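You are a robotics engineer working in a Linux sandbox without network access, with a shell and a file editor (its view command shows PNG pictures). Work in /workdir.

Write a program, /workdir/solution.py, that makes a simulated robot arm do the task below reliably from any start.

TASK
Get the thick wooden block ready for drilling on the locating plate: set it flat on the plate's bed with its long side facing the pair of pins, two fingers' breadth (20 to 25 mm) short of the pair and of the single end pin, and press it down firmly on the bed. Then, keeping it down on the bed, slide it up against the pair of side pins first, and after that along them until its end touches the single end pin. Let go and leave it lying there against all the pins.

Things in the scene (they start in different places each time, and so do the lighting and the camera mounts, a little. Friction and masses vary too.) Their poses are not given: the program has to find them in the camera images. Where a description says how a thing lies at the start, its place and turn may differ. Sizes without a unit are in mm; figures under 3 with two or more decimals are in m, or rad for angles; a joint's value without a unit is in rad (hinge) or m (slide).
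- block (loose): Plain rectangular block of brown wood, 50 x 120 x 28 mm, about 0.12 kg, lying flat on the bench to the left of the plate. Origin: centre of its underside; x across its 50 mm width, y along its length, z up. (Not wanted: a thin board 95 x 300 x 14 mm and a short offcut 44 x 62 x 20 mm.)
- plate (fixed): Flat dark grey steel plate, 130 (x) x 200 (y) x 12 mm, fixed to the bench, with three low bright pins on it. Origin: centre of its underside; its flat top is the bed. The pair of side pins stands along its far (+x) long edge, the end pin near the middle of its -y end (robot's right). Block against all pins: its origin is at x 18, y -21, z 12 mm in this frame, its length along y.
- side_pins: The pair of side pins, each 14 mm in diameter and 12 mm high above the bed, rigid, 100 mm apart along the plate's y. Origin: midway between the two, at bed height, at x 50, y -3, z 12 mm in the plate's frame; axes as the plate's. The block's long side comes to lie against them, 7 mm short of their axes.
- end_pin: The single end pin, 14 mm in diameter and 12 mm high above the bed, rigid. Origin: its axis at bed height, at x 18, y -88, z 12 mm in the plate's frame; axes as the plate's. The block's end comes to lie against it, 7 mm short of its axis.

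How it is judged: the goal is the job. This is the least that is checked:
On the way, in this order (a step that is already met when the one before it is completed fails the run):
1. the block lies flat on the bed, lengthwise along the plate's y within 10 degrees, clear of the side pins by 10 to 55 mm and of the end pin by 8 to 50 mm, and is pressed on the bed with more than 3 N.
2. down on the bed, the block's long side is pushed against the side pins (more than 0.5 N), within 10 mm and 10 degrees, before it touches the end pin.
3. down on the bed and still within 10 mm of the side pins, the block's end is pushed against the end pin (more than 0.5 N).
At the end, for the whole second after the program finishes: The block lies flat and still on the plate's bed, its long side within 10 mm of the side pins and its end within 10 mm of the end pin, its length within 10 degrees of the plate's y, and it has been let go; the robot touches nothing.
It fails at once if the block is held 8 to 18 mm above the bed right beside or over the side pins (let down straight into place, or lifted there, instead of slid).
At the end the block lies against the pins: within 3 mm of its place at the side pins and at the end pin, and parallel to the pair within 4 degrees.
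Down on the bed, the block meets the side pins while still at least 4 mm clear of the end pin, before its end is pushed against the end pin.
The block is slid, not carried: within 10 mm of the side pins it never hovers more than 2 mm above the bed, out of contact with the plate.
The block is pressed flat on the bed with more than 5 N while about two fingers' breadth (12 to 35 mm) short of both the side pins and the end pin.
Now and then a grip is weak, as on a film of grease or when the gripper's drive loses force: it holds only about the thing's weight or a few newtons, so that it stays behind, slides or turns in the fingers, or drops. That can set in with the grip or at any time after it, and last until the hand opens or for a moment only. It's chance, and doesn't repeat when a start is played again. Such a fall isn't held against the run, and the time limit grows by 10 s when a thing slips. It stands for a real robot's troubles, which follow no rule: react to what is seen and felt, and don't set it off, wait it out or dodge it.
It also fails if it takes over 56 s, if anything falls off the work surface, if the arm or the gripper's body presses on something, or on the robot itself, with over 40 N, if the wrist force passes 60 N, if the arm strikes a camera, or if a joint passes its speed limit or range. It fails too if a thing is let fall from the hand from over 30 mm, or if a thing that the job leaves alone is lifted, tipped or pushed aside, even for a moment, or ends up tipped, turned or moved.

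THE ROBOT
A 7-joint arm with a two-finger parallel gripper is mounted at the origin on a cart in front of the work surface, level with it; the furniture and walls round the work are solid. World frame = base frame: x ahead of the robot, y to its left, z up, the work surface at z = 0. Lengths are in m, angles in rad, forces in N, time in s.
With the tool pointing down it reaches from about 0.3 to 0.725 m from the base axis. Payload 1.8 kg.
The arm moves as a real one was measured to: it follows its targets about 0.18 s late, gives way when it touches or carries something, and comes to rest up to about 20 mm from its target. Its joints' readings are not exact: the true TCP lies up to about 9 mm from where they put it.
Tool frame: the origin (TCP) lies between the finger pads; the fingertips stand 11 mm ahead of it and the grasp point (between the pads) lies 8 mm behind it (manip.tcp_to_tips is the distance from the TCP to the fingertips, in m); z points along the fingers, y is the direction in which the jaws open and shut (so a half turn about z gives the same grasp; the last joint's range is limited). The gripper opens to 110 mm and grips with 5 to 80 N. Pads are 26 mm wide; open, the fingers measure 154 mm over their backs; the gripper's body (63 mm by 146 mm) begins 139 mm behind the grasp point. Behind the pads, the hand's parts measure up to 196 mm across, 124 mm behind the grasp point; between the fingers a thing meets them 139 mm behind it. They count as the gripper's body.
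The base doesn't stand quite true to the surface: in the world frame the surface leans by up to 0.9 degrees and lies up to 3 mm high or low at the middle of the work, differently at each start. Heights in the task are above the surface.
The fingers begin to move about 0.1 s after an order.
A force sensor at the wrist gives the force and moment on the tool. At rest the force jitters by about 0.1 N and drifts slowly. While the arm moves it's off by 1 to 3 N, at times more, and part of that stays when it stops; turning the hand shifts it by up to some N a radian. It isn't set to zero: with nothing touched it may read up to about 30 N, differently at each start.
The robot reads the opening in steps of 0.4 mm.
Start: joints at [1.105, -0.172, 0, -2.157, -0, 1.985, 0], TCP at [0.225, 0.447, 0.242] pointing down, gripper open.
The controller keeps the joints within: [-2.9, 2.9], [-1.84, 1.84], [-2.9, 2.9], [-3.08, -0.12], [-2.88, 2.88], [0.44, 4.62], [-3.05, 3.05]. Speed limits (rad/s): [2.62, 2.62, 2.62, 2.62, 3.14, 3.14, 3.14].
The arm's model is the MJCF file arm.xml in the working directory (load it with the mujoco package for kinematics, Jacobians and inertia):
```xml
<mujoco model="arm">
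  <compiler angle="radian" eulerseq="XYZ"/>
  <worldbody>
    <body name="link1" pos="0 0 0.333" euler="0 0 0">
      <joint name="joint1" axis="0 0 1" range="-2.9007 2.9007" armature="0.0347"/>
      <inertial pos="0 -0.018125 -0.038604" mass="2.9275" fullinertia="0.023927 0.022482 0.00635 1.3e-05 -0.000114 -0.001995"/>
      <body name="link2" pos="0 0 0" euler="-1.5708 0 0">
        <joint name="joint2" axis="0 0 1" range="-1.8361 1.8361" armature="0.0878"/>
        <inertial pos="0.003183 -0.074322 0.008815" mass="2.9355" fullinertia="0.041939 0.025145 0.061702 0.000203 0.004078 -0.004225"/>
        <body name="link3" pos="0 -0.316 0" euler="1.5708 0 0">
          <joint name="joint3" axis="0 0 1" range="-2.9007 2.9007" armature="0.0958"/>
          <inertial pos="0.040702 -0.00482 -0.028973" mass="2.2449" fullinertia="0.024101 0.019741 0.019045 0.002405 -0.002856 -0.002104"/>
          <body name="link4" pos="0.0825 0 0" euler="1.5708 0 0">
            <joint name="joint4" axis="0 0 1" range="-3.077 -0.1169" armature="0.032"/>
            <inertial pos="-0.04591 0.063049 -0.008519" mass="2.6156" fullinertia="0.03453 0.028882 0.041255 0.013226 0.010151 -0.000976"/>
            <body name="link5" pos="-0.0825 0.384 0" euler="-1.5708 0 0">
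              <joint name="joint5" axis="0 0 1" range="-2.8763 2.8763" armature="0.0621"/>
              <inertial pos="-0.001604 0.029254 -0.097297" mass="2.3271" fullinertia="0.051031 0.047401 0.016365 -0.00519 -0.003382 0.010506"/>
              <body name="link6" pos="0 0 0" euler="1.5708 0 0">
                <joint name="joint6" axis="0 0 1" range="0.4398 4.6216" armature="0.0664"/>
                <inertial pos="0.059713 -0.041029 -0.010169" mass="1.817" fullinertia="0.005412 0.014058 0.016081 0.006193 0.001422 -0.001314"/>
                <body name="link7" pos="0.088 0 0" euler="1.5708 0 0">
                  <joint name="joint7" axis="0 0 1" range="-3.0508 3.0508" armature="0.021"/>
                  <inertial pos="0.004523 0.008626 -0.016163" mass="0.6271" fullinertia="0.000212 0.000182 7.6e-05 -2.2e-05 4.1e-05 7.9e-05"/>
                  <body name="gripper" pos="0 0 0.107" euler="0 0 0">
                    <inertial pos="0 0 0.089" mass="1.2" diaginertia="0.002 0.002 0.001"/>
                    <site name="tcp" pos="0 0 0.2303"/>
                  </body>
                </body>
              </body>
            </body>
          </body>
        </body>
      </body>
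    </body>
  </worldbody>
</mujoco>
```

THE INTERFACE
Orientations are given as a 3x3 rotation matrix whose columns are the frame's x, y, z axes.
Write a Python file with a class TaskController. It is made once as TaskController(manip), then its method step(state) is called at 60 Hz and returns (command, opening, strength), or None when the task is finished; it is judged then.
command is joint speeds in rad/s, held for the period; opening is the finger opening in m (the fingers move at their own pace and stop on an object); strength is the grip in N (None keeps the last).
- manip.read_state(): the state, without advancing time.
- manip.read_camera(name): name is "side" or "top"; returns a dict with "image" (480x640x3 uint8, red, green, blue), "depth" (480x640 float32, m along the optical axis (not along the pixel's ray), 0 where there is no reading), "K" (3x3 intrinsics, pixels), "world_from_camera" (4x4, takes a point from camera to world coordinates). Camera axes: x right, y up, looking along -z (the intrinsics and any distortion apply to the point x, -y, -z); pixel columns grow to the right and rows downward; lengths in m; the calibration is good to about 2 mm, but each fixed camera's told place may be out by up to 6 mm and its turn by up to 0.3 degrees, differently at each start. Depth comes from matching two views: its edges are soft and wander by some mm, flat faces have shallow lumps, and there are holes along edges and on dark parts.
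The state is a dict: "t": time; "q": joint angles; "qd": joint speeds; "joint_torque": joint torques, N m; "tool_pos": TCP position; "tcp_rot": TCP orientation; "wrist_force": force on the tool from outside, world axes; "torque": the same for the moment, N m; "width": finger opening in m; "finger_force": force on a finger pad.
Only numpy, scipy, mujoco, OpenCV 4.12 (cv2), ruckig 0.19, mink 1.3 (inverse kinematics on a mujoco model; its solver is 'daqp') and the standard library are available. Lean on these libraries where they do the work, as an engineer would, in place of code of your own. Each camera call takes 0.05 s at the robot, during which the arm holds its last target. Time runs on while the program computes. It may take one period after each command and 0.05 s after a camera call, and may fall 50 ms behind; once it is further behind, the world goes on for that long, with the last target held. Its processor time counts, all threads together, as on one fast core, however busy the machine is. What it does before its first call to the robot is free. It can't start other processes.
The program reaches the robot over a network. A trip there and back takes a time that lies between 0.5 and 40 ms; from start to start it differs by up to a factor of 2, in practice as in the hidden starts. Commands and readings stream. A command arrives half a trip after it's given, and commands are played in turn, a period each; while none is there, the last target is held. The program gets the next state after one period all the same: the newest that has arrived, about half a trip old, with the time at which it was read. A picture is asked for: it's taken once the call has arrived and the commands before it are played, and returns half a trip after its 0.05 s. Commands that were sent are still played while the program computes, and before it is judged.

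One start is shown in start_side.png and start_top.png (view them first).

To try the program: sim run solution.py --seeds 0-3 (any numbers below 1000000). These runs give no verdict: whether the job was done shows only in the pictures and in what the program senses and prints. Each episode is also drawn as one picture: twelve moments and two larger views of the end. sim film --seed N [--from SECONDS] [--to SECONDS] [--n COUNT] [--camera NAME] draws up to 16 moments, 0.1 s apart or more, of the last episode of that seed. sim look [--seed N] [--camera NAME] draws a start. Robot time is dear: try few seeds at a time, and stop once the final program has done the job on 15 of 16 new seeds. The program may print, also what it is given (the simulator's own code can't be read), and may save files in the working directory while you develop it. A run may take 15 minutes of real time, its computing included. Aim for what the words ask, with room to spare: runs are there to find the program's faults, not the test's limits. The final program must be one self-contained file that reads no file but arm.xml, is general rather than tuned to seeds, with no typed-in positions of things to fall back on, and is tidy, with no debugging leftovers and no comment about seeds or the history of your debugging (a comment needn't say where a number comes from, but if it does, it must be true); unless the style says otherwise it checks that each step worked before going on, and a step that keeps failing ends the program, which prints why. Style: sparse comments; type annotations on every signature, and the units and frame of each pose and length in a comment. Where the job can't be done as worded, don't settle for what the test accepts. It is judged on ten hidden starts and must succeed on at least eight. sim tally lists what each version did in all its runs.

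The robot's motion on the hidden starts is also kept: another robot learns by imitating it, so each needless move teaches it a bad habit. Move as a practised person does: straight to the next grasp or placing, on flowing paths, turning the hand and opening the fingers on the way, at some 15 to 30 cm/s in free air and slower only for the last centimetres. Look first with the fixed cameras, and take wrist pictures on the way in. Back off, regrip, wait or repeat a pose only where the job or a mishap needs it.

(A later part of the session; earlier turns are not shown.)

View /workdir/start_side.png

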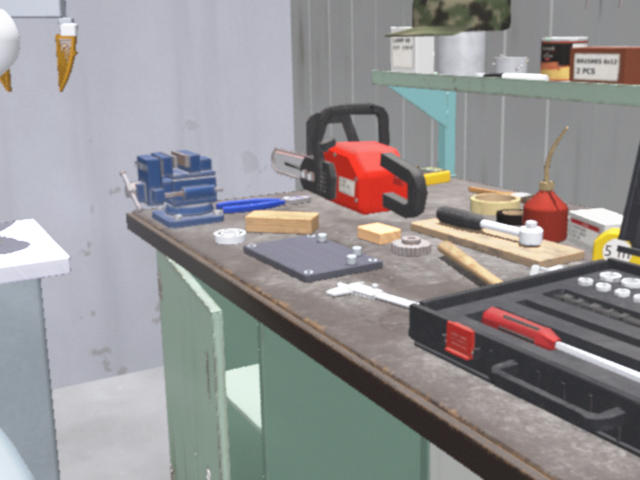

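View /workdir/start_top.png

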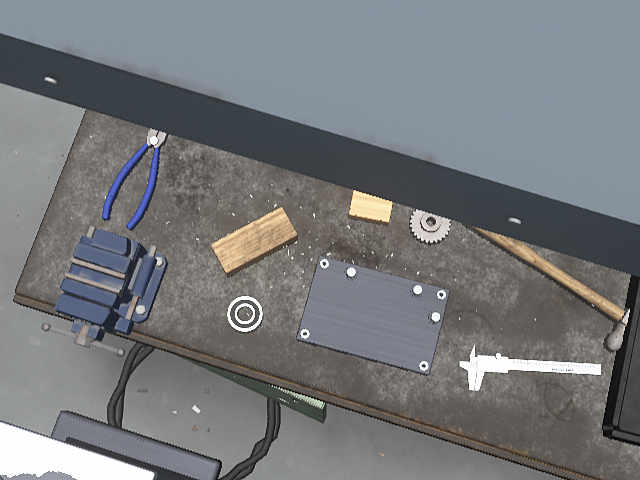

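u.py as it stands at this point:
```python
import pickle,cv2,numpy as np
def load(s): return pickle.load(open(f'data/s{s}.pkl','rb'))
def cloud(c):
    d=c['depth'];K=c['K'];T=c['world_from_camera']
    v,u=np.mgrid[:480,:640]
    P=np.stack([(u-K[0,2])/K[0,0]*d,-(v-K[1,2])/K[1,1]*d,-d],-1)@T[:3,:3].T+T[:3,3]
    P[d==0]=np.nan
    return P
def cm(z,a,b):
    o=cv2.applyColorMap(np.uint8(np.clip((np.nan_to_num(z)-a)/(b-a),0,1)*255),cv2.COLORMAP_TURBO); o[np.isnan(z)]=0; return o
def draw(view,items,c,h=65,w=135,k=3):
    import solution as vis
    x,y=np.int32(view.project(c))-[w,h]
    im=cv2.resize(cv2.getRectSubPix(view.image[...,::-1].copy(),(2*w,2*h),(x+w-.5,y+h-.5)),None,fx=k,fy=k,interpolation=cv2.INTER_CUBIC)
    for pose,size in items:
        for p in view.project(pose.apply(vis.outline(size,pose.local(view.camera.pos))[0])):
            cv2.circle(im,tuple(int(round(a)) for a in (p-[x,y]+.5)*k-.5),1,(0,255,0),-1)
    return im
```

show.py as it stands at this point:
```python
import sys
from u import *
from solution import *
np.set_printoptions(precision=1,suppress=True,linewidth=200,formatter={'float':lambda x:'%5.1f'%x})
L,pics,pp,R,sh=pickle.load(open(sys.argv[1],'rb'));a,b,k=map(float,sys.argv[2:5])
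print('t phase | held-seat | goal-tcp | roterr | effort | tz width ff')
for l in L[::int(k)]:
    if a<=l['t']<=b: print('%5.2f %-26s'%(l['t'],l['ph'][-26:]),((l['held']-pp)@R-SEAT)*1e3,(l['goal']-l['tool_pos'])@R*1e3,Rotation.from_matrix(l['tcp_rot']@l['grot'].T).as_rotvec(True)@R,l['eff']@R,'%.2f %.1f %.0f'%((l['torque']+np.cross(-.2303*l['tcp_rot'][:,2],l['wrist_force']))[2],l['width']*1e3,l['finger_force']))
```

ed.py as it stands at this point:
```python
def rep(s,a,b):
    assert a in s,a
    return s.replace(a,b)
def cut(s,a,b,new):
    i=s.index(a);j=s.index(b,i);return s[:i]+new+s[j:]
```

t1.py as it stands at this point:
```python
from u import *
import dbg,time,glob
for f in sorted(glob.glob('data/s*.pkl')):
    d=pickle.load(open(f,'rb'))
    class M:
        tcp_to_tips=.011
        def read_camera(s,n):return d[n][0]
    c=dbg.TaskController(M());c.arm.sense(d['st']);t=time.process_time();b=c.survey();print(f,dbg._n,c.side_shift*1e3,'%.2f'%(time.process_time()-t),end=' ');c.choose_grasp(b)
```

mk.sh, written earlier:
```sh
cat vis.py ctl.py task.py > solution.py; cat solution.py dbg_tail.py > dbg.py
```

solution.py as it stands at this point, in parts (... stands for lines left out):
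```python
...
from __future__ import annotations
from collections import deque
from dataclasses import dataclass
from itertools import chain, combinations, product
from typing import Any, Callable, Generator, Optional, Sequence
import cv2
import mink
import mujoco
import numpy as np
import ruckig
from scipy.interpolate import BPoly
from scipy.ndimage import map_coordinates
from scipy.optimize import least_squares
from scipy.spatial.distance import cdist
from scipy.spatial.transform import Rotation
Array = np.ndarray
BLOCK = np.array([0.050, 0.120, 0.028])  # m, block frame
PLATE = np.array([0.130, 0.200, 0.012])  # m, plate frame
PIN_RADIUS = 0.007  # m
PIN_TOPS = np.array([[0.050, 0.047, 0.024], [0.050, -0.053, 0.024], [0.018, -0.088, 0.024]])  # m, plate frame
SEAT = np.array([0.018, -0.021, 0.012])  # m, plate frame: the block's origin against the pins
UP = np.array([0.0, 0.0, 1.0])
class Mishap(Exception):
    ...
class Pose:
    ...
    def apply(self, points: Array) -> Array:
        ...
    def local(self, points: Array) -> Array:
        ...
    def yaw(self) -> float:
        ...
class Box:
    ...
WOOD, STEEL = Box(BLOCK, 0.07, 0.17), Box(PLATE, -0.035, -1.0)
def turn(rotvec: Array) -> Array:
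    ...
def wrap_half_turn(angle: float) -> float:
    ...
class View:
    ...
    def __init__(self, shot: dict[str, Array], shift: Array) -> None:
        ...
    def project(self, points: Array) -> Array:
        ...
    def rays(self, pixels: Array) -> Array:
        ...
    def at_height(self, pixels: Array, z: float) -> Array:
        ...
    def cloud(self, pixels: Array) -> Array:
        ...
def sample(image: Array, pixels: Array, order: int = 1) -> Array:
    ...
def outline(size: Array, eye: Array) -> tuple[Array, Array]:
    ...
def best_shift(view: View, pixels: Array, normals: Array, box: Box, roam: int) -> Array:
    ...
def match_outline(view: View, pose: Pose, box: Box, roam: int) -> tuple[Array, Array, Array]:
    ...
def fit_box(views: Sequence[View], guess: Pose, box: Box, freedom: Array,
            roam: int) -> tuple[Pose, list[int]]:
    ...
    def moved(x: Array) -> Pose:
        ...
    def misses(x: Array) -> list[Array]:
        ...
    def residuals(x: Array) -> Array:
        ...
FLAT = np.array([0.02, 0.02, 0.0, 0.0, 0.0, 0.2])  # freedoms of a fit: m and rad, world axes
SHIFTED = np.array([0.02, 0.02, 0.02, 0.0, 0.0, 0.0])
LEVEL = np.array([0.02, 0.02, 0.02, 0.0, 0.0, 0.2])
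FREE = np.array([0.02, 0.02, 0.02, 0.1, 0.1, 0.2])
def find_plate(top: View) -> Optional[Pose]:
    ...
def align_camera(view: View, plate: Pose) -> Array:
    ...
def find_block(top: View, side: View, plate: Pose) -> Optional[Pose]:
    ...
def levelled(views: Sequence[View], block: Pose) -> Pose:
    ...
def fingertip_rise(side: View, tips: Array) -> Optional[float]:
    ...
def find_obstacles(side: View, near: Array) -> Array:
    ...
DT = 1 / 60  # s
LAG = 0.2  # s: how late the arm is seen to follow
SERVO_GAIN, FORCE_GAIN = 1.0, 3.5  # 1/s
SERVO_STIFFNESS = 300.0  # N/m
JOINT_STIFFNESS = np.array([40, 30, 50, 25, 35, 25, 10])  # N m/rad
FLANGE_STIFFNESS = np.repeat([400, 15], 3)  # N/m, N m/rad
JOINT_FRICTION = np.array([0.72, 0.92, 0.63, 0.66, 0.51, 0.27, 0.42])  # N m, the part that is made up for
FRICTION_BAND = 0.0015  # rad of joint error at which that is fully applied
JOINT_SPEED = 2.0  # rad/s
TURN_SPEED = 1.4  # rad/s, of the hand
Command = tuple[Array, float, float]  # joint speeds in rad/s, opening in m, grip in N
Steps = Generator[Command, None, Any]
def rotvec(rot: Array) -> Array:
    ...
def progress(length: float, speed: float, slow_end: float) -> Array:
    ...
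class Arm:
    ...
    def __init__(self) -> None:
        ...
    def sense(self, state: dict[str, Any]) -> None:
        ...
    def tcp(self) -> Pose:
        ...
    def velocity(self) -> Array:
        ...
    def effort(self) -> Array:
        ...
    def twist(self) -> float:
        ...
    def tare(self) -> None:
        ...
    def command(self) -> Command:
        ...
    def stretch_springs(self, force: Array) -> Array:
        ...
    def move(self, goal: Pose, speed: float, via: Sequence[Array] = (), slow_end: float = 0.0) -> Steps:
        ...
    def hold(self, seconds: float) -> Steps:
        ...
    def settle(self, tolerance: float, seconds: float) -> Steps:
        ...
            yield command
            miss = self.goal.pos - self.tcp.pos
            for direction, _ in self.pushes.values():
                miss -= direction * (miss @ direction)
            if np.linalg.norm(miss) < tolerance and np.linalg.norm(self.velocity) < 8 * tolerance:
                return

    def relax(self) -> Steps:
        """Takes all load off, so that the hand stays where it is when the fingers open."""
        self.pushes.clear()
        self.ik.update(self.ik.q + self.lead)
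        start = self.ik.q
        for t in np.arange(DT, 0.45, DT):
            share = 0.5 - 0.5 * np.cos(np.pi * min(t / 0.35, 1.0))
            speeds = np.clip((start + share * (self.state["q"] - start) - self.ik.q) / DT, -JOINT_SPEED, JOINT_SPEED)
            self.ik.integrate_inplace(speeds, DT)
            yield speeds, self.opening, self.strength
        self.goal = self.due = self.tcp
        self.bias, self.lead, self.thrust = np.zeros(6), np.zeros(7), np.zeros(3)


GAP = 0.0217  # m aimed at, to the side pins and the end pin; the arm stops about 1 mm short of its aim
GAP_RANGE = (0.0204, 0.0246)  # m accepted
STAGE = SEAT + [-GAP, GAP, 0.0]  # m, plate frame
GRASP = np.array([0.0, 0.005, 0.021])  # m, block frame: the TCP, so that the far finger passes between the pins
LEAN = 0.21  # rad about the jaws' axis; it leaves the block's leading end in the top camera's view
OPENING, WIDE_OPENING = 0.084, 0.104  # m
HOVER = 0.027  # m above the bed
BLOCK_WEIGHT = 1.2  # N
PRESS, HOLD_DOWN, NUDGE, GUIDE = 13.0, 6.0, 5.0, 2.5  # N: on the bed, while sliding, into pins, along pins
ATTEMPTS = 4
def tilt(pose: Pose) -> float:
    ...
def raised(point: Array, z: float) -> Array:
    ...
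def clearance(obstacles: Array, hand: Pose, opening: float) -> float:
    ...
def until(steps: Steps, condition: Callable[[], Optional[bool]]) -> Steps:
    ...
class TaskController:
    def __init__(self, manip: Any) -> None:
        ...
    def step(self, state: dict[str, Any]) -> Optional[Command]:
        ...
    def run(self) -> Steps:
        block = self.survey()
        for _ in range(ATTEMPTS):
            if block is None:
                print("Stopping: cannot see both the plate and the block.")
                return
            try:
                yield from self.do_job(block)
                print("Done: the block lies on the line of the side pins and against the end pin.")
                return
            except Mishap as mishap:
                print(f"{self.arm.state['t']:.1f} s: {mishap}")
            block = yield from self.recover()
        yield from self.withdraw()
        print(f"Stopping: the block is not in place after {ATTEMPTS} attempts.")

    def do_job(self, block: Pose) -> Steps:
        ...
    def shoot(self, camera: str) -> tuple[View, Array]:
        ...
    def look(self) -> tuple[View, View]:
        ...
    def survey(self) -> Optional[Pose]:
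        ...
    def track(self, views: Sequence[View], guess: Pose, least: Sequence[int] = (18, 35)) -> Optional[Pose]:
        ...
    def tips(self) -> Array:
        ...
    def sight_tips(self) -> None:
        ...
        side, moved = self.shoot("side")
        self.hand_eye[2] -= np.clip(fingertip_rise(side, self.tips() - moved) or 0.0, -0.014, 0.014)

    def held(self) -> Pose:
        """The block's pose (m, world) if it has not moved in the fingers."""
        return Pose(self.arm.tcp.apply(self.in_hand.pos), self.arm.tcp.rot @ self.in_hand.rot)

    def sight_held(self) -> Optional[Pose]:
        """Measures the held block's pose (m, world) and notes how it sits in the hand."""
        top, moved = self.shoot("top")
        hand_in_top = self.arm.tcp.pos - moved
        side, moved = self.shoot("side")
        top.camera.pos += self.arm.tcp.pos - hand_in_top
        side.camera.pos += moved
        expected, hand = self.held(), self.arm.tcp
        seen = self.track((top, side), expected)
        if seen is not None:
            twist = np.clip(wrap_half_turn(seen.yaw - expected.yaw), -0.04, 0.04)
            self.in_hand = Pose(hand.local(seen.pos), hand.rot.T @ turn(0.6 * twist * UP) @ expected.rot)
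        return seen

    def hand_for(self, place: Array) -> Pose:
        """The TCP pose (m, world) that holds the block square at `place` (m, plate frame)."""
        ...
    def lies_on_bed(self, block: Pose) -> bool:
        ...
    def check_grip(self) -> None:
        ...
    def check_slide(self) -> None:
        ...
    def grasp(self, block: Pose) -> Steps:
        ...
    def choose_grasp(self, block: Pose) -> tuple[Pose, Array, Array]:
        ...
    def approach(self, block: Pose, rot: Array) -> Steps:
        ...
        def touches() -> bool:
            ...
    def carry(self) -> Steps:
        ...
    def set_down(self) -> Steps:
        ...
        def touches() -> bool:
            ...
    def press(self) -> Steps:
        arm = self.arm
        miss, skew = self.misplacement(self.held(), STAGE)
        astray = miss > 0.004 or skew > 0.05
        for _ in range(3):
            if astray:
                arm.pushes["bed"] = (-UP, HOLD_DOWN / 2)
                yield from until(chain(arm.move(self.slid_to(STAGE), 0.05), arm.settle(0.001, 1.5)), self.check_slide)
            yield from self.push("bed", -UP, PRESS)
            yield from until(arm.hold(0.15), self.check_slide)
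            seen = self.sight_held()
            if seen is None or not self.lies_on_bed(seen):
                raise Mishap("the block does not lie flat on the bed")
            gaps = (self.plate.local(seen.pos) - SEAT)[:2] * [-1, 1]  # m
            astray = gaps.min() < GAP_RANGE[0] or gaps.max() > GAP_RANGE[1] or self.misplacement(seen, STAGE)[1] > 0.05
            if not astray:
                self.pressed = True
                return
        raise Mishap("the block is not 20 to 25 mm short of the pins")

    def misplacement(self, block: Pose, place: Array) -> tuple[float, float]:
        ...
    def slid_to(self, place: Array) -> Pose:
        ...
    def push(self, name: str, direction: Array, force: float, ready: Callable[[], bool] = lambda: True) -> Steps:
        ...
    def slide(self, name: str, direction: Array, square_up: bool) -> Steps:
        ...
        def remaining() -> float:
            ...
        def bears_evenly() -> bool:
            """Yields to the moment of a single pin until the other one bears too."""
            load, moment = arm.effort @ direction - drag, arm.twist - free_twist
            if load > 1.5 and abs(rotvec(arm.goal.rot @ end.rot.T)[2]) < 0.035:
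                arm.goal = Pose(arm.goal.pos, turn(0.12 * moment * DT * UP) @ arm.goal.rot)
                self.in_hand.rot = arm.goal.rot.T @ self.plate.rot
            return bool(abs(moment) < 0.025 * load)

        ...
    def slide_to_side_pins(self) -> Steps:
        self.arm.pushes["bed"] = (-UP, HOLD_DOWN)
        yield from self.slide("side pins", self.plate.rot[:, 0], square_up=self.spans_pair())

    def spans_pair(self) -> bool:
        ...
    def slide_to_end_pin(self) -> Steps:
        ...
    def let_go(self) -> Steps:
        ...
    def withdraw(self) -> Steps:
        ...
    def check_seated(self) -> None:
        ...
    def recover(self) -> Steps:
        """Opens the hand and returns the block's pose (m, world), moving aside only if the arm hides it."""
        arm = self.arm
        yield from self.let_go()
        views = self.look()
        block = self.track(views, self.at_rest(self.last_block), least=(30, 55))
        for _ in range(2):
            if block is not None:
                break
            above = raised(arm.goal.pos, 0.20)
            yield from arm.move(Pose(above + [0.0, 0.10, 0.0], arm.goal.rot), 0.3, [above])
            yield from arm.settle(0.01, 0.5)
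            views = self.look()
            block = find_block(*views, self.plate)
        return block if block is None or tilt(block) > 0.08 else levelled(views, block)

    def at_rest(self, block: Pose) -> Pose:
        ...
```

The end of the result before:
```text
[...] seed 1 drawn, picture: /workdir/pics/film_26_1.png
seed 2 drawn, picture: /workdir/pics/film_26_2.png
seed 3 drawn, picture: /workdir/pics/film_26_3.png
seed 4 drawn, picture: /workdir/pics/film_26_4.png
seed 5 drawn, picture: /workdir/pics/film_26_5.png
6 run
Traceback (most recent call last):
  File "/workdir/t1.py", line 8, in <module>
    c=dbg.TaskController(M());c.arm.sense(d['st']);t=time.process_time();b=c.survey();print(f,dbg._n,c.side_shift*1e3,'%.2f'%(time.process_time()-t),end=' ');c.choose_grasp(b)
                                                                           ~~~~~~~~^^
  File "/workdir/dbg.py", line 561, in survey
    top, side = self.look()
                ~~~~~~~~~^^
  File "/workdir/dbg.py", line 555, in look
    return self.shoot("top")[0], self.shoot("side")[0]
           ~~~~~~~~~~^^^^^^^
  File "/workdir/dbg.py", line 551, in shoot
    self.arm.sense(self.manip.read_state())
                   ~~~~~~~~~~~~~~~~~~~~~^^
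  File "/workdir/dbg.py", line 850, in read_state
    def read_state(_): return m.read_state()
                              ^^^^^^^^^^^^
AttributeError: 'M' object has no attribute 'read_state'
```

```bash
cd /workdir; python - <<'E'
from u import *
from solution import *
L,pics,pp,R,sh=pickle.load(open('data/r_521_376.pkl','rb'));I=[i for i,p in enumerate(pics) if p[1]=='fit' and p[2][3]]
top,side=View(pics[0][2],0),View(pics[1][2],sh);P=Pose(pp,R)
C=[(side,levelled((top,side),find_block(top,side,P)))]+[(View(pics[i-1][2],sh),Pose(*pics[i][2][3])) for i in I[:1]]
rows=[]
for v,b in C:
    a=draw(v,[(b,BLOCK),(P,PLATE)],b.pos,h=40,w=65,k=6);u,w=np.int32(v.project(b.apply(np.array([0,-.04,.028]))));print(v.image[w-16:w+12:2,u].tolist())
    v.image=cm(v.warmth,-.1,.3)[...,::-1];rows.append(np.hstack([a,draw(v,[],b.pos,h=40,w=65,k=6)]))
cv2.imwrite('m.png',np.vstack(rows))
E
sim film --seed 0 --from 4.4 --to 12 --n 16 --camera side
```

View /workdir/m.png

```text
[[169, 165, 170], [167, 158, 156], [195, 179, 170], [197, 181, 170], [236, 228, 237], [236, 230, 243], [151, 140, 140], [142, 130, 127], [251, 222, 176], [255, 250, 212], [255, 248, 207], [255, 247, 204], [255, 244, 199], [255, 248, 205]]
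[[142, 101, 36], [141, 100, 32], [142, 102, 40], [144, 104, 44], [242, 196, 135], [255, 243, 193], [253, 232, 180], [254, 238, 188], [254, 241, 195], [254, 242, 197], [255, 237, 183], [201, 154, 113], [183, 143, 105], [177, 138, 100]]
picture: /workdir/pics/part_0_0.png
```

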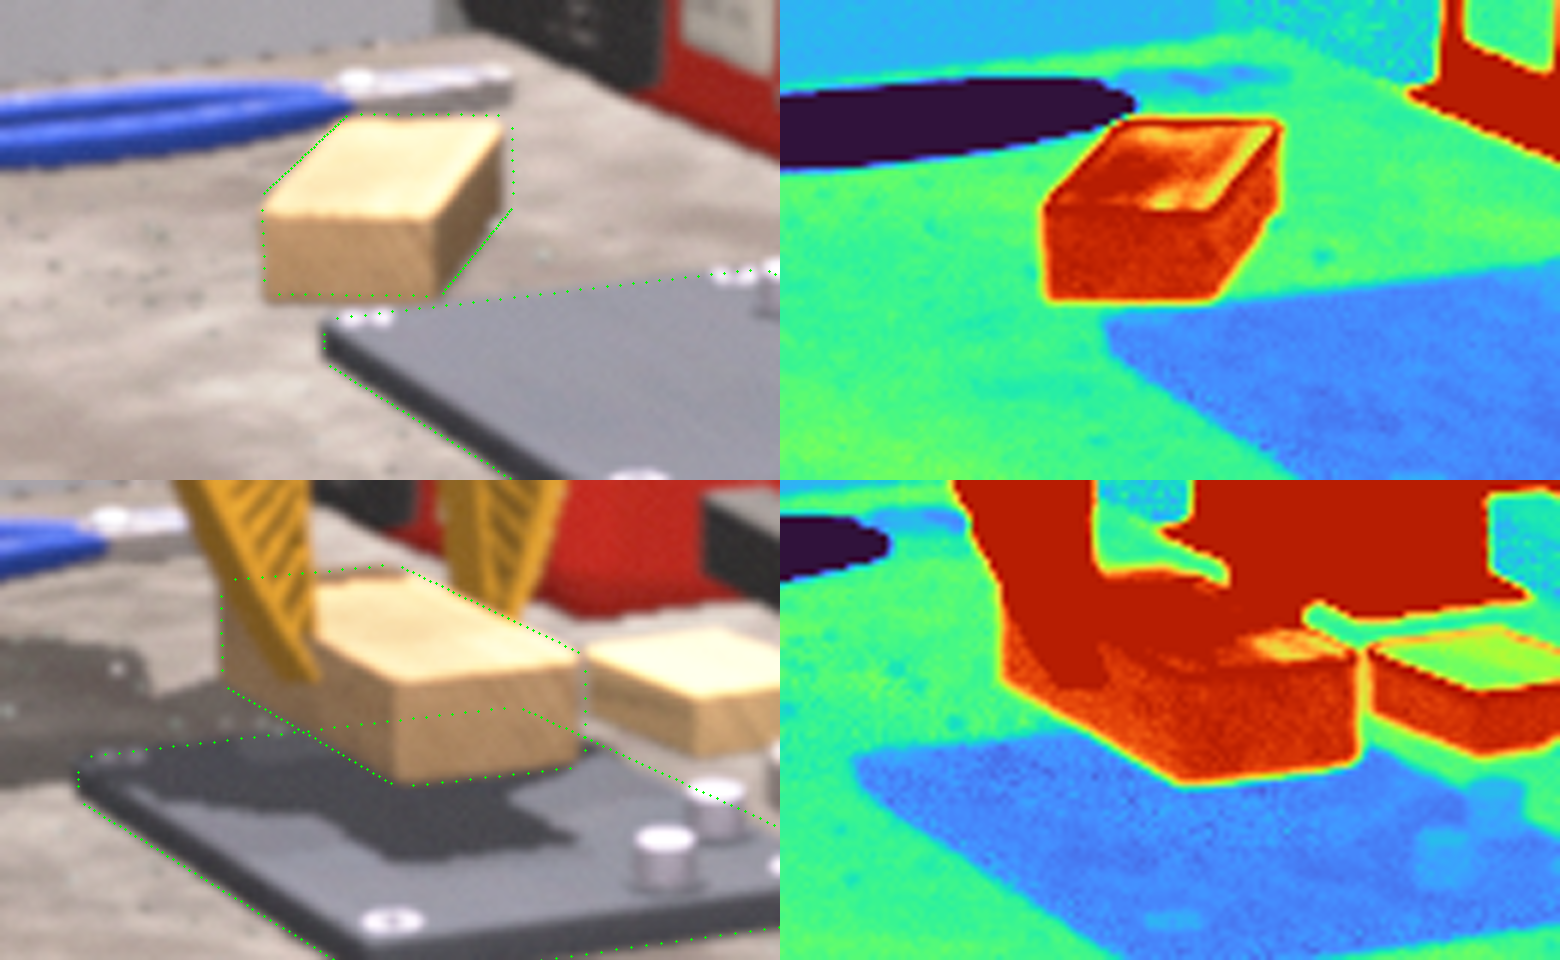

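```bash
cd /workdir; python - <<'E'
from u import *
from solution import *
np.set_printoptions(precision=1,suppress=True,linewidth=200)
for f in ('521_376','424_321','517_354'):
  L,pics,pp,R,sh=pickle.load(open(f'data/r_{f}.pkl','rb'));P=Pose(pp,R)
  for cam,sl in(('side',np.s_[250:480,400:640]),('top',np.s_[250:480,440:640])):
    S=[p for p in pics if p[1]==cam];g=lambda p:np.float32(p[2]['image'][sl][...,1])
    print(f,cam,[(round(p[0],1),np.round(cv2.phaseCorrelate(g(S[0]),g(p),cv2.createHanningWindow(g(p).shape[::-1],cv2.CV_32F))[0],1).tolist()) for p in S],max(np.abs(p[2]['world_from_camera']-S[0][2]['world_from_camera']).max() for p in S))
E
python show.py data/r_521_376.pkl 15.7 17.8 5
```

View /workdir/pics/part_0_0.png

```text
521_376 side [(0.1, [-0.0, -0.0]), (3.8, [0.0, -0.0]), (6.7, [0.1, 0.0]), (8.8, [0.0, 0.0]), (10.4, [0.0, 0.0]), (11.5, [0.0, 0.0]), (13.2, [0.0, 0.0]), (16.2, [0.0, 0.0]), (18.3, [0.0, -0.0]), (19.4, [0.0, -0.0]), (21.6, [0.0, 0.0]), (26.2, [0.0, -0.0])] 0.0
521_376 top [(0.0, [0.0, 0.0]), (6.7, [-0.0, 0.0]), (8.7, [-0.0, 0.0]), (10.3, [-0.0, 0.0]), (11.4, [0.0, 0.0]), (16.1, [-0.0, 0.0]), (18.3, [-0.0, 0.1]), (19.4, [-0.0, 0.0]), (21.5, [-0.0, 0.0]), (26.1, [-0.0, 0.0])] 0.0
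424_321 side [(0.1, [0.0, 0.0]), (4.0, [0.0, 0.0]), (6.6, [-0.0, 0.0]), (8.8, [0.0, -0.0]), (9.8, [0.0, 0.0]), (12.5, [0.0, -0.0]), (17.7, [-0.0, 0.0])] 0.0
424_321 top [(0.0, [0.0, 0.0]), (6.5, [-0.0, -0.0]), (8.7, [-0.0, 0.0]), (9.8, [-0.0, 0.0]), (12.5, [0.0, 0.0]), (17.7, [-0.0, 0.0])] 0.0
517_354 side [(0.1, [0.0, 0.0]), (3.8, [-0.0, 0.0]), (6.6, [-0.0, 0.0]), (8.3, [0.0, 0.0]), (11.2, [-0.0, 0.0]), (12.4, [-0.0, 0.0]), (16.7, [0.0, 0.0])] 0.0
517_354 top [(0.0, [0.0, 0.0]), (6.5, [0.0, 0.1]), (8.3, [-0.0, 0.1]), (11.2, [-0.0, 0.1]), (12.3, [-0.0, 0.1]), (16.6, [-0.0, 0.1])] 0.0
t phase | held-seat | goal-tcp | roterr | effort | tz width ff
15.71 carry                      [-27.6  43.4  37.9] [  5.3 -14.3  -4.3] [  0.2  -0.2  -3.6] [  1.4   1.9   0.4] 0.17 46.8 40
15.79 carry                      [-27.5  34.2  35.6] [  5.4  -9.5  -4.4] [  0.1  -0.1  -3.0] [  1.9   1.4   0.3] 0.19 46.8 40
15.88 carry                      [-26.9  28.7  33.5] [  5.0  -6.7  -5.2] [  0.1  -0.0  -2.3] [  1.5   1.6  -0.1] 0.20 46.8 40
15.96 carry                      [-25.9  25.6  31.5] [  4.1  -3.9  -4.4] [  0.1  -0.0  -1.5] [  2.3   0.8  -0.2] 0.23 46.8 40
16.04 carry                      [-24.9  24.0  29.3] [  3.1  -2.2  -2.3] [  0.1  -0.0  -0.9] [  1.9   0.8  -0.4] 0.21 46.8 40
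16.25 set_down                   [-27.9  31.1  21.4] [  2.1  -1.9   1.3] [  0.2   0.0  -0.5] [ -0.0  -0.2   0.3] 0.21 46.8 40
16.33 set_down                   [-27.6  31.0  21.4] [  2.2  -2.4   0.6] [  0.2   0.0  -0.5] [ -0.1  -0.2   0.1] 0.21 46.8 40
16.42 set_down                   [-27.1  30.8  21.9] [  2.8  -4.2  -2.1] [  0.2  -0.0  -0.5] [ -0.1  -0.2  -0.0] 0.21 46.8 40
16.50 set_down                   [-26.4  30.4  22.5] [  3.4  -6.0  -5.4] [  0.1  -0.1  -0.5] [ -0.4  -0.4  -0.2] 0.19 46.8 40
16.58 set_down                   [-25.8  29.8  22.3] [  3.6  -7.1  -8.5] [  0.1  -0.1  -0.5] [ -0.2  -0.6  -0.1] 0.20 46.8 40
16.67 set_down                   [-25.3  28.5  20.8] [  3.5  -6.5 -10.6] [  0.1  -0.0  -0.5] [  0.2  -0.7  -0.5] 0.21 46.8 40
16.75 set_down                   [-24.5  26.6  17.7] [  2.8  -4.8 -11.3] [  0.1  -0.0  -0.4] [ -0.0  -0.4  -0.6] 0.23 46.8 40
16.83 set_down                   [-24.0  24.7  13.4] [  2.3  -3.0 -10.6] [  0.0  -0.0  -0.4] [  0.5  -0.2  -0.7] 0.23 46.8 40
16.92 set_down                   [-23.7  23.6   8.3] [  2.1  -1.9  -8.0] [  0.1  -0.0  -0.3] [ -0.2   0.1   0.0] 0.22 46.8 40
17.00 set_down                   [-23.7  23.3   3.4] [  2.0  -1.6  -3.4] [  0.1   0.1  -0.2] [ -0.5  -0.3  -0.4] 0.18 46.8 40
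17.08 press/push                 [-23.4  23.4  -0.3] [  1.7  -1.7   0.3] [  0.2   0.1  -0.1] [  0.2  -0.5  -1.5] 0.20 46.8 40
17.17 press/push                 [-22.8  23.0  -0.5] [  1.0  -1.2   0.5] [  0.1   0.1  -0.0] [ -0.3  -0.2  -0.8] 0.19 46.8 40
17.25 press/push                 [-22.6  22.9  -0.6] [  0.9  -1.2   0.7] [  0.1   0.1  -0.0] [  0.3  -0.6  -2.7] 0.17 46.8 40
17.33 press/push                 [-22.7  22.9  -0.7] [  0.9  -1.2   0.7] [  0.1   0.1  -0.0] [  0.5  -0.8  -4.4] 0.16 46.8 40
17.42 press/push                 [-22.8  23.0  -0.9] [  1.0  -1.2   0.9] [  0.1   0.1  -0.0] [  0.8  -0.7  -6.0] 0.21 46.8 40
17.50 press/push                 [-22.9  23.1  -1.6] [  1.2  -1.3   1.6] [  0.1   0.1  -0.0] [ -0.8   0.0  -6.0] 0.23 46.8 40
17.58 press/push                 [-23.5  23.4  -3.3] [  1.7  -1.6   3.3] [  0.2   0.3  -0.0] [ -1.1   0.2  -6.3] 0.23 47.2 40
17.67 recover/let_go/relax       [-24.0  23.6  -4.5] [  2.1  -1.7   4.5] [  0.2   0.4  -0.0] [  0.8  -1.2 -11.2] 0.19 47.2 40
17.75 recover/let_go/relax       [-24.0  23.6  -4.4] [  2.1  -1.7   4.5] [  0.2   0.4  -0.0] [  0.8  -1.6 -11.1] 0.20 47.2 40
```

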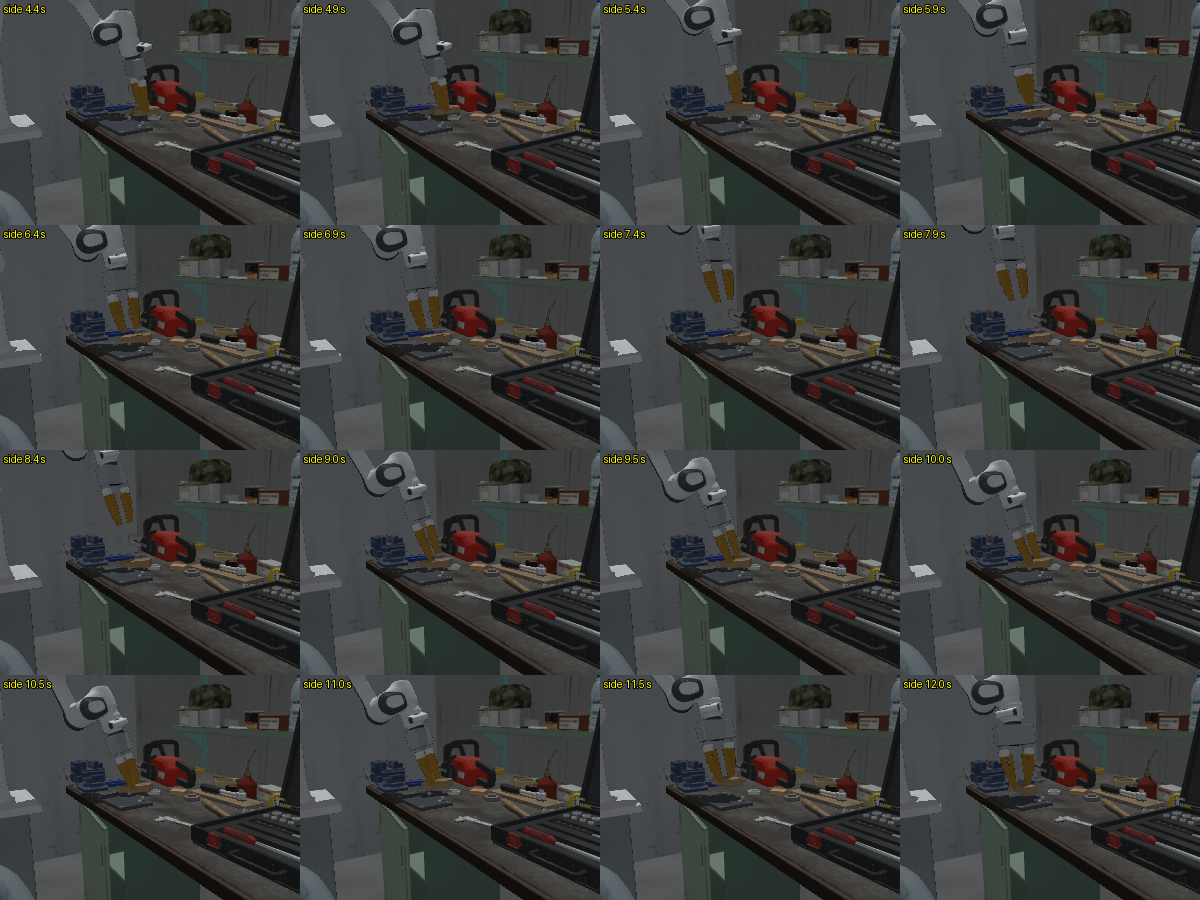

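```bash
cd /workdir; python - <<'E'
from ed import *
s=open('solution.py').read()
s=rep(s,'''    def sight_held(self) -> Optional[Pose]:
        """Measures the held block's pose (m, world) and notes how it sits in the hand."""''','''    def sight_held(self) -> tuple[Optional[Pose], View]:
        """Notes how the block sits in the hand; returns its pose (m, world) and the side picture."""''')
s=rep(s,'''@ expected.rot)
        return seen
''','''@ expected.rot)
            across = expected.rot[:, 0]
            self.hand_eye += across * ((hand.pos - seen.pos - self.hand_eye) @ across)
        return seen, side
''')
s=rep(s,"            seen = self.sight_held()\n","            seen, side = self.sight_held()\n")
s=rep(s,"            gaps = (",'''            rise = fingertip_rise(side, self.tips()) or 0.0
            if self.tips()[:, 2].mean() + rise - seen.pos[2] < 0.0035:
                raise Mishap("the fingertips press on the bed instead of the block")
            gaps = (''')
s=rep(s,"                self.in_hand.rot = arm.goal.rot.T @ self.plate.rot\n","")
s=rep(s,"square_up=self.spans_pair())\n","square_up)\n        if square_up:\n            self.arm.keep_yaw()\n            self.in_hand.rot = self.arm.goal.rot.T @ self.plate.rot\n")
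s=rep(s,'''HOLD_DOWN)
        yield from self.slide("side''','''HOLD_DOWN)
        square_up = self.spans_pair()
        yield from self.slide("side''')
s=rep(s,"    def relax(",'''    def keep_yaw(self) -> None:
        """Makes the hand's present turn about the vertical its goal."""
        rot = turn(UP * rotvec(self.tcp.rot @ self.goal.rot.T)[2]) @ self.goal.rot
        self.goal, self.due = Pose(self.goal.pos, rot), Pose(self.due.pos, rot)
        self.bias[5] = 0.0

    def relax(''')
s=rep(s,"0.20)\n            yield from arm.move(Pose(above + [0.0, 0.10","0.22)\n            yield from arm.move(Pose(above + [-0.03, 0.10")
s=rep(s,"cannot see both the plate and the block.","the plate, or the block lying on its broad face, is not in view.")
open('solution.py','w').write(s)
E
sh mk.sh
cat > t1.py <<'E'
from u import *
import solution as S,copy
np.set_printoptions(precision=1,suppress=True)
for k in range(8):
    d0=load(k);out=[]
    for cutx,gain in((None,1),(.035,1),(.02,1),(None,.6),(None,1.3)):
        d=copy.deepcopy(d0)
        class M:
            def read_camera(s,n):return d[n][0]
            def read_state(s):return d['st']
        for n in('top','side'):d[n][0]['image']=np.uint8(np.clip(d[n][0]['image']*float(gain),0,255))
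        if cutx:
            t=d['top'][0];X=S.View(t,0).at_height(np.mgrid[:480,:640][::-1].reshape(2,-1).T,.028)[:,0].reshape(480,640)
            m=X>b0.pos[0]+cutx;t['image'][m]=(60,68,75);t['depth'][m]=.45;t['depth'][abs(X-b0.pos[0]-cutx)<.004]=0
        c=S.TaskController(M());c.arm.sense(d['st']);b=c.survey()
        if not out:b0=b
        out.append(str(b and np.r_[(b.pos-b0.pos)*1e3,np.degrees(S.wrap_half_turn(b.yaw-b0.yaw))]))
    print(k,*out[1:])
E
python t1.py
cat > droop_tail.py <<'E'

GRASP[1]=.022
def fault(s,st,c):
    if not hasattr(s,'t0'):
        if s.ph.startswith('carry'): s.t0=st['t']+1.15;GRASP[1]=.005;s.over=False
        return c
    if c[1]>.06:s.over=True
    if s.over or st['t']<s.t0 or (s.plate.pos[0]>.45 and st['t']>s.t0+.6): return c
    return (c[0],.0494,5.)
TaskController.fault=fault
E
cat dbg.py droop_tail.py > flt.py; sim run flt.py --seeds 6-7
```

```text
0 [ 0.1  0.  -0.   0.1] [ 0.1  0.1 -0.   0.2] [0.  0.2 0.1 0.1] [0.  0.3 0.2 0.2]
1 [ 0.3  0.3  0.  -0. ] [0.4 0.4 0.  0. ] [ 0.1  0.   0.4 -0.1] [ 0.1  0.1  1.1 -0.1]
2 [ 0.3  0.  -0.   0.3] [ 0.5  0.1 -0.1  0.2] [ 0.3 -0.1 -0.1  0. ] [ 0.4 -0.2  0.2  0. ]
3 [ 0.2  0.1 -0.  -0.2] [ 0.4  0.2 -0.  -0.1] [ 0.1 -0.1  0.6  0.3] [ 0.1 -0.2  1.1  0.2]
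4 [ 0.5 -0.1 -0.  -0. ] [ 0.5 -0.1  0.  -0.1] [0.2 0.3 0.3 0.1] [0.  0.3 0.2 0.1]
5 None None [0.7 0.9 2.3 0.2] [0.7 1.1 2.  0.4]
6 [ 0.   0.1 -0.   0.2] [ 0.1  0.2 -0.   0.2] [-0.2 -0.1  0.5  0.1] [-0.2 -0.2  1.   0. ]
7 [ 0.4  0.  -0.1  0.6] [ 0.7  0.  -0.1  0.3] [ 0.6  0.2 -0.1  0.1] [0.6 0.2 0.2 0.4]
seed 6: ran (14.62 s, 0.12 s of it while the program computed)
  peaks (forces smoothed over 0.04 s; joint_speed as a share of its limit): {'wrist_N': 12.14, 'joint_speed': 0.34}
  printed:
    block [ 567.4 -194.2   -0.8] yaw 35 tilt 0 roll 0.00 clr 72
    3.9 hand_eye [0.3 0.9 7.9] moved -1.4
    6.5 carry: guess [-21.4  24.6  24.5] [ 0.3 -0.4  0.2] seen [-21.8  24.3  23.3] [ 1.0  1.4 -0.6] [48, 77] tips over bed 35.3
    8.4 press: guess [-22.2  23.3  -1.6] [0.2 0.2 0.1] seen [-22.2  22.9  -0.6] [-0.4  2.0  0.0] [53, 78] tips over bed 10.7
    13.2 withdraw/settle: guess [-0.0 -0.0  0.0] [0.0 0.0 0.0] seen [-0.1  0.0 -0.8] [-0.2  1.9 -0.8] [67, 91] tips over bed 100.8
    Done: the block lies on the line of the side pins and against the end pin.
    data/r_479_391.pkl
seed 7: ran (19.38 s, 0.14 s of it while the program computed)
  peaks (forces smoothed over 0.04 s; joint_speed as a share of its limit): {'wrist_N': 17.01, 'joint_speed': 0.28}
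  printed:
    block [ 555.8 -136.3    4.3] yaw 12 tilt 0 roll 0.00 clr 42
    3.7 hand_eye [-2.8  1.4  2.6] moved -1.4
    6.8 carry: guess [-23.4  23.4  26.7] [-0.1  0.0  0.1] seen [-25.3  22.7  26.7] [ 2.6 -1.1  2.1] [57, 53] tips over bed 34.1
    8.4 s: the block slips in the fingers
    9.2 recover/let_go: guess [-23.3  24.0  -0.0] [ 0.0  0.0 -0.0] seen [-23.1  22.2  -0.1] [-0.4 -0.1 -1.1] [67, 78] tips over bed 3.1
    block [ 426.6 -395.1   12.0] yaw -7 tilt 0 roll 0.00 clr 214
    10.4 grasp/hold: guess [-23.3  22.3  -0.1] [-0.0 -0.1 -0.9] seen [-24.6  22.6  -0.3] [-0.3  1.0 -0.3] [48, 69] tips over bed 7.7
    11.5 press: guess [-25.1  22.4  -0.8] [ 0.0 -0.0 -0.6] seen [-24.8  22.3  -0.2] [-0.3  1.1 -0.1] [50, 69] tips over bed 7.9
    13.2 press: guess [-22.8  21.3  -0.3] [-0.0 -0.0 -0.1] seen [-22.7  21.2  -0.3] [-0.3  0.8 -0.1] [49, 67] tips over bed 8.0
    18.0 withdraw/settle: guess [ 0.0 -0.0  0.0] [0.0 0.0 0.0] seen [0.3 0.0 0.2] [ 0.0 -0.5 -0.7] [64, 71] tips over bed 99.2
    Done: the block lies on the line of the side pins and against the end pin.
    data/r_431_397.pkl
seed 6 drawn, picture: /workdir/pics/film_28_6.png
seed 7 drawn, picture: /workdir/pics/film_28_7.png
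2 run
```

```bash
cd /workdir; cat > sv_tail.py <<'E'

def run(s):
    b=s.survey();top=View(s.pics[0][2],0)
    X=np.arange(.5,.75,.002);d=sample(top.depth,top.project(np.c_[X,X*0-.25,X*0+.024]),0);edge=X[np.argmax((d>0)&(d<.9))]
    print('RES edge %.0f pin %.0f'%(edge*1e3,s.plate.apply(PIN_TOPS)[:,0].max()*1e3),_n,s.side_shift*1e3,len(s.pics),end=' ')
    if b is None: pickle.dump(dict(st=s.arm.state,top=[s.pics[0][2]],side=[s.pics[1][2]]),open('data/bad%d.pkl'%(edge*1e3),'wb'));print('NONE')
    else: s.choose_grasp(b)
    return;yield
TaskController.run=run
E
cat dbg.py sv_tail.py > sv.py; sim run sv.py --seeds 10-37 | grep -E "RES|rror"
sed -i 's/GRASP\[1\]=.022/GRASP[1]=.042/;s/+1.15/+1.0/;s/.0494/.0496/' droop_tail.py; cat dbg.py droop_tail.py > flt.py; sim run flt.py --seeds 6-7
```

```text
    RES edge 648 pin 564 [98, 95] [ 1.5 -2.1 -4.4] 2 block [ 578.7 -114.0    0.3] yaw -23 tilt 0 roll 0.00 clr 30
    RES edge 678 pin 505 [97, 85] [-5.6  1.8 -3.6] 2 block [ 559.7 -145.5   -0.5] yaw 49 tilt 0 roll 0.00 clr 62
    RES edge 652 pin 489 [97, 77] [ 6.4 -3.0  0.0] 2 block [ 556.5 -110.1   -1.1] yaw 73 tilt 0 roll 0.00 clr 90
    RES edge 650 pin 580 [98, 95] [ 2.7 -1.4  0.1] 2 block [ 553.1 -118.9    0.7] yaw -90 tilt 0 roll 0.00 clr 52
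    RES edge 690 pin 559 [98, 86] [-0.9  1.8  3.9] 2 block [ 516.7 -155.2   -0.7] yaw -54 tilt 0 roll 0.00 clr 72
    RES edge 692 pin 524 [96, 97] [-0.7  2.4  6.6] 2 block [ 510.8 -128.3    3.2] yaw -66 tilt 0 roll 0.00 clr 58
    RES edge 670 pin 504 [95, 89] [-0.9 -1.3 -5.3] 2 block [ 487.2 -207.4   -2.0] yaw -46 tilt 0 roll 0.00 clr 83
    RES edge 640 pin 506 [82, 95] [-2.5  2.2  3.2] 2 block [ 577.8 -119.9    3.6] yaw -75 tilt 0 roll 0.00 clr 26
    RES edge 684 pin 549 [98, 80] [ 1.5 -2.3 -4.4] 2 block [ 497.8 -168.9    1.9] yaw -95 tilt 0 roll 0.00 clr 88
    RES edge 672 pin 520 [98, 95] [0.3 0.7 2.7] 2 block [ 554.6 -189.0    3.1] yaw 3 tilt 0 roll 0.00 clr 52
    RES edge 624 pin 500 [98, 81] [ 2.0 -1.3 -0.8] 2 block [ 472.2 -210.9   -3.0] yaw 17 tilt 0 roll 0.00 clr 114
    RES edge 642 pin 489 [89, 89] [ 6.2 -1.5  4.7] 2 block [555.1 -72.8  -4.9] yaw 78 tilt 0 roll 0.00 clr 74
    RES edge 620 pin 519 [89, 90] [-0.1 -0.7 -2.4] 2 block [ 549.5 -109.0   -1.5] yaw 79 tilt 0 roll 0.00 clr 84
    RES edge 656 pin 513 [98, 77] [ 4.9 -3.7 -3.6] 2 block [ 541.5 -202.2   -1.6] yaw 33 tilt 0 roll 0.00 clr 79
    RES edge 640 pin 484 [98, 80] [-5.6  4.8  6.5] 2 block [ 448.6 -155.2    2.4] yaw 74 tilt 0 roll 0.00 clr 29
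    RES edge 662 pin 464 [94, 94] [-3.6 -0.8 -7.3] 2 block [ 526.3 -141.5   -3.1] yaw -38 tilt 0 roll 0.00 clr 64
    RES edge 662 pin 468 [79, 56] [-3.7  2.7  3.2] 2 block [ 607.8 -208.0   -0.8] yaw 59 tilt 0 roll 0.00 clr 31
    RES edge 658 pin 538 [97, 79] [ 2.1 -1.3 -0.7] 2 block [ 582.7 -178.1    2.9] yaw 38 tilt 0 roll 0.00 clr 50
    RES edge 696 pin 491 [93, 62] [-0.3  1.0  3.0] 2 block [ 620.7 -249.9    0.6] yaw 45 tilt 0 roll 0.00 clr 26
    RES edge 638 pin 466 [98, 74] [-3.2  0.6 -2.8] 2 block [ 502.6 -204.2   -2.7] yaw 36 tilt 0 roll 0.00 clr 118
    RES edge 680 pin 502 [96, 86] [-3.2  1.2 -1.6] 2 block [ 514.8 -183.2   -1.8] yaw -46 tilt 0 roll 0.00 clr 94
    RES edge 702 pin 556 [97, 71] [ 8.9 -3.7  4.8] 2 block [ 498.5 -129.3    2.9] yaw -33 tilt 0 roll 0.00 clr 25
    RES edge 658 pin 530 [98, 92] [-3.1  0.8 -2.3] 2 block [ 572.6 -104.0    1.7] yaw -40 tilt 0 roll 0.00 clr 28
    RES edge 638 pin 532 [98, 91] [0.5 0.6 2.7] 2 block [ 526.1 -145.4   -1.6] yaw -21 tilt 0 roll 0.00 clr 59
    RES edge 628 pin 467 [76, 68] [-3.5  1.8  0.9] 2 block [ 590.0 -206.9   -1.4] yaw 45 tilt 0 roll 0.00 clr 41
    RES edge 650 pin 486 [82, 90] [0.6 1.3 5.1] 2 block [ 590.0 -294.3   -0.9] yaw 64 tilt 0 roll 0.00 clr 91
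    RES edge 684 pin 459 [98, 89] [-1.4 -1.0 -5.4] 2 block [ 519.9 -180.8   -2.0] yaw 74 tilt 0 roll 0.00 clr 89
    RES edge 642 pin 555 [88, 90] [ 4.9 -2.4  0.6] 2 block [ 594.4 -136.9   -4.4] yaw -19 tilt 0 roll 0.00 clr 19
seed 6: ran (18.61 s, 0.14 s of it while the program computed)
  peaks (forces smoothed over 0.04 s; joint_speed as a share of its limit): {'wrist_N': 14.85, 'joint_speed': 0.35}
  printed:
    block [ 567.4 -194.2   -0.8] yaw 35 tilt 0 roll 0.00 clr 83
    3.9 hand_eye [0.3 0.9 6.5] moved -1.4
    6.5 carry: guess [-19.2  23.4  28.9] [ 0.0 -0.7  0.3] seen [-19.8  29.6  15.6] [15.2  1.2  0.6] [63, 73] tips over bed 37.7
    7.6 s: the block slips in the fingers
    8.4 recover/let_go: guess [-24.9  24.6  -0.0] [0.0 0.0 0.2] seen [-25.2  18.9  -0.5] [-0.5  1.5 -0.4] [72, 88] tips over bed 8.5
    block [ 472.1 -392.6   11.8] yaw -3 tilt 0 roll 0.00 clr 177
    9.8 grasp/hold: guess [-25.9  19.1  -0.2] [-0.0  0.0 -0.3] seen [-25.7  19.1  -0.5] [-0.5  2.2 -0.4] [42, 76] tips over bed 8.4
    10.8 press: guess [-25.9  19.1  -1.0] [-0.0  0.1 -0.3] seen [-25.6  19.0  -0.6] [-0.5  2.3 -0.4] [42, 78] tips over bed 8.4
    12.3 press: guess [-21.7  22.6  -0.6] [-0.1  0.1  0.2] seen [-22.0  22.6  -0.6] [-0.4  2.8  0.3] [36, 77] tips over bed 8.6
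    17.2 withdraw/settle: guess [-0.0 -0.0  0.0] [0.0 0.0 0.0] seen [-0.3 -0.0 -0.9] [-0.3  2.2 -0.9] [55, 91] tips over bed 96.4
    Done: the block lies on the line of the side pins and against the end pin.
    data/r_479_391.pkl
seed 7: ran (18.87 s, 0.14 s of it while the program computed)
  peaks (forces smoothed over 0.04 s; joint_speed as a share of its limit): {'wrist_N': 15.24, 'joint_speed': 0.28}
  printed:
    block [ 555.8 -136.3    4.3] yaw 12 tilt 0 roll 0.00 clr 44
    3.6 hand_eye [-2.8  1.4  2.2] moved -1.4
    6.7 carry: guess [-23.4  23.5  26.5] [-0.0  0.0  0.0] seen [-26.3  21.9  25.4] [ 2.4 -0.8  0.5] [69, 57] tips over bed 33.2
    8.2 s: the block slips in the fingers
    9.0 recover/let_go: guess [-23.4  24.0  -0.0] [ 0.0  0.0 -0.0] seen [-23.0  22.9   0.5] [ 0.4 -0.8  0.3] [80, 74] tips over bed 3.0
    block [ 426.6 -394.7   12.5] yaw -6 tilt 0 roll 0.00 clr 215
    10.4 hand_eye [0.1 1.1 2.9] moved -0.7
    11.5 grasp/hold: guess [-23.0  23.0   0.2] [0.0 0.0 0.0] seen [-23.1  22.5  -0.4] [-0.3  0.8  0.0] [48, 69] tips over bed 9.6
    12.7 press: guess [-23.9  22.9  -1.1] [ 0.0  0.1 -0.0] seen [-23.5  22.7  -0.3] [-0.4  0.9 -0.0] [48, 69] tips over bed 9.6
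    17.5 withdraw/settle: guess [ 0.0 -0.0  0.0] [0.0 0.0 0.0] seen [0.2 0.0 0.1] [ 0.0 -0.5 -0.5] [63, 71] tips over bed 100.8
    Done: the block lies on the line of the side pins and against the end pin.
    data/r_431_397.pkl
seed 6 drawn, picture: /workdir/pics/film_58_6.png
seed 7 drawn, picture: /workdir/pics/film_58_7.png
2 run
```

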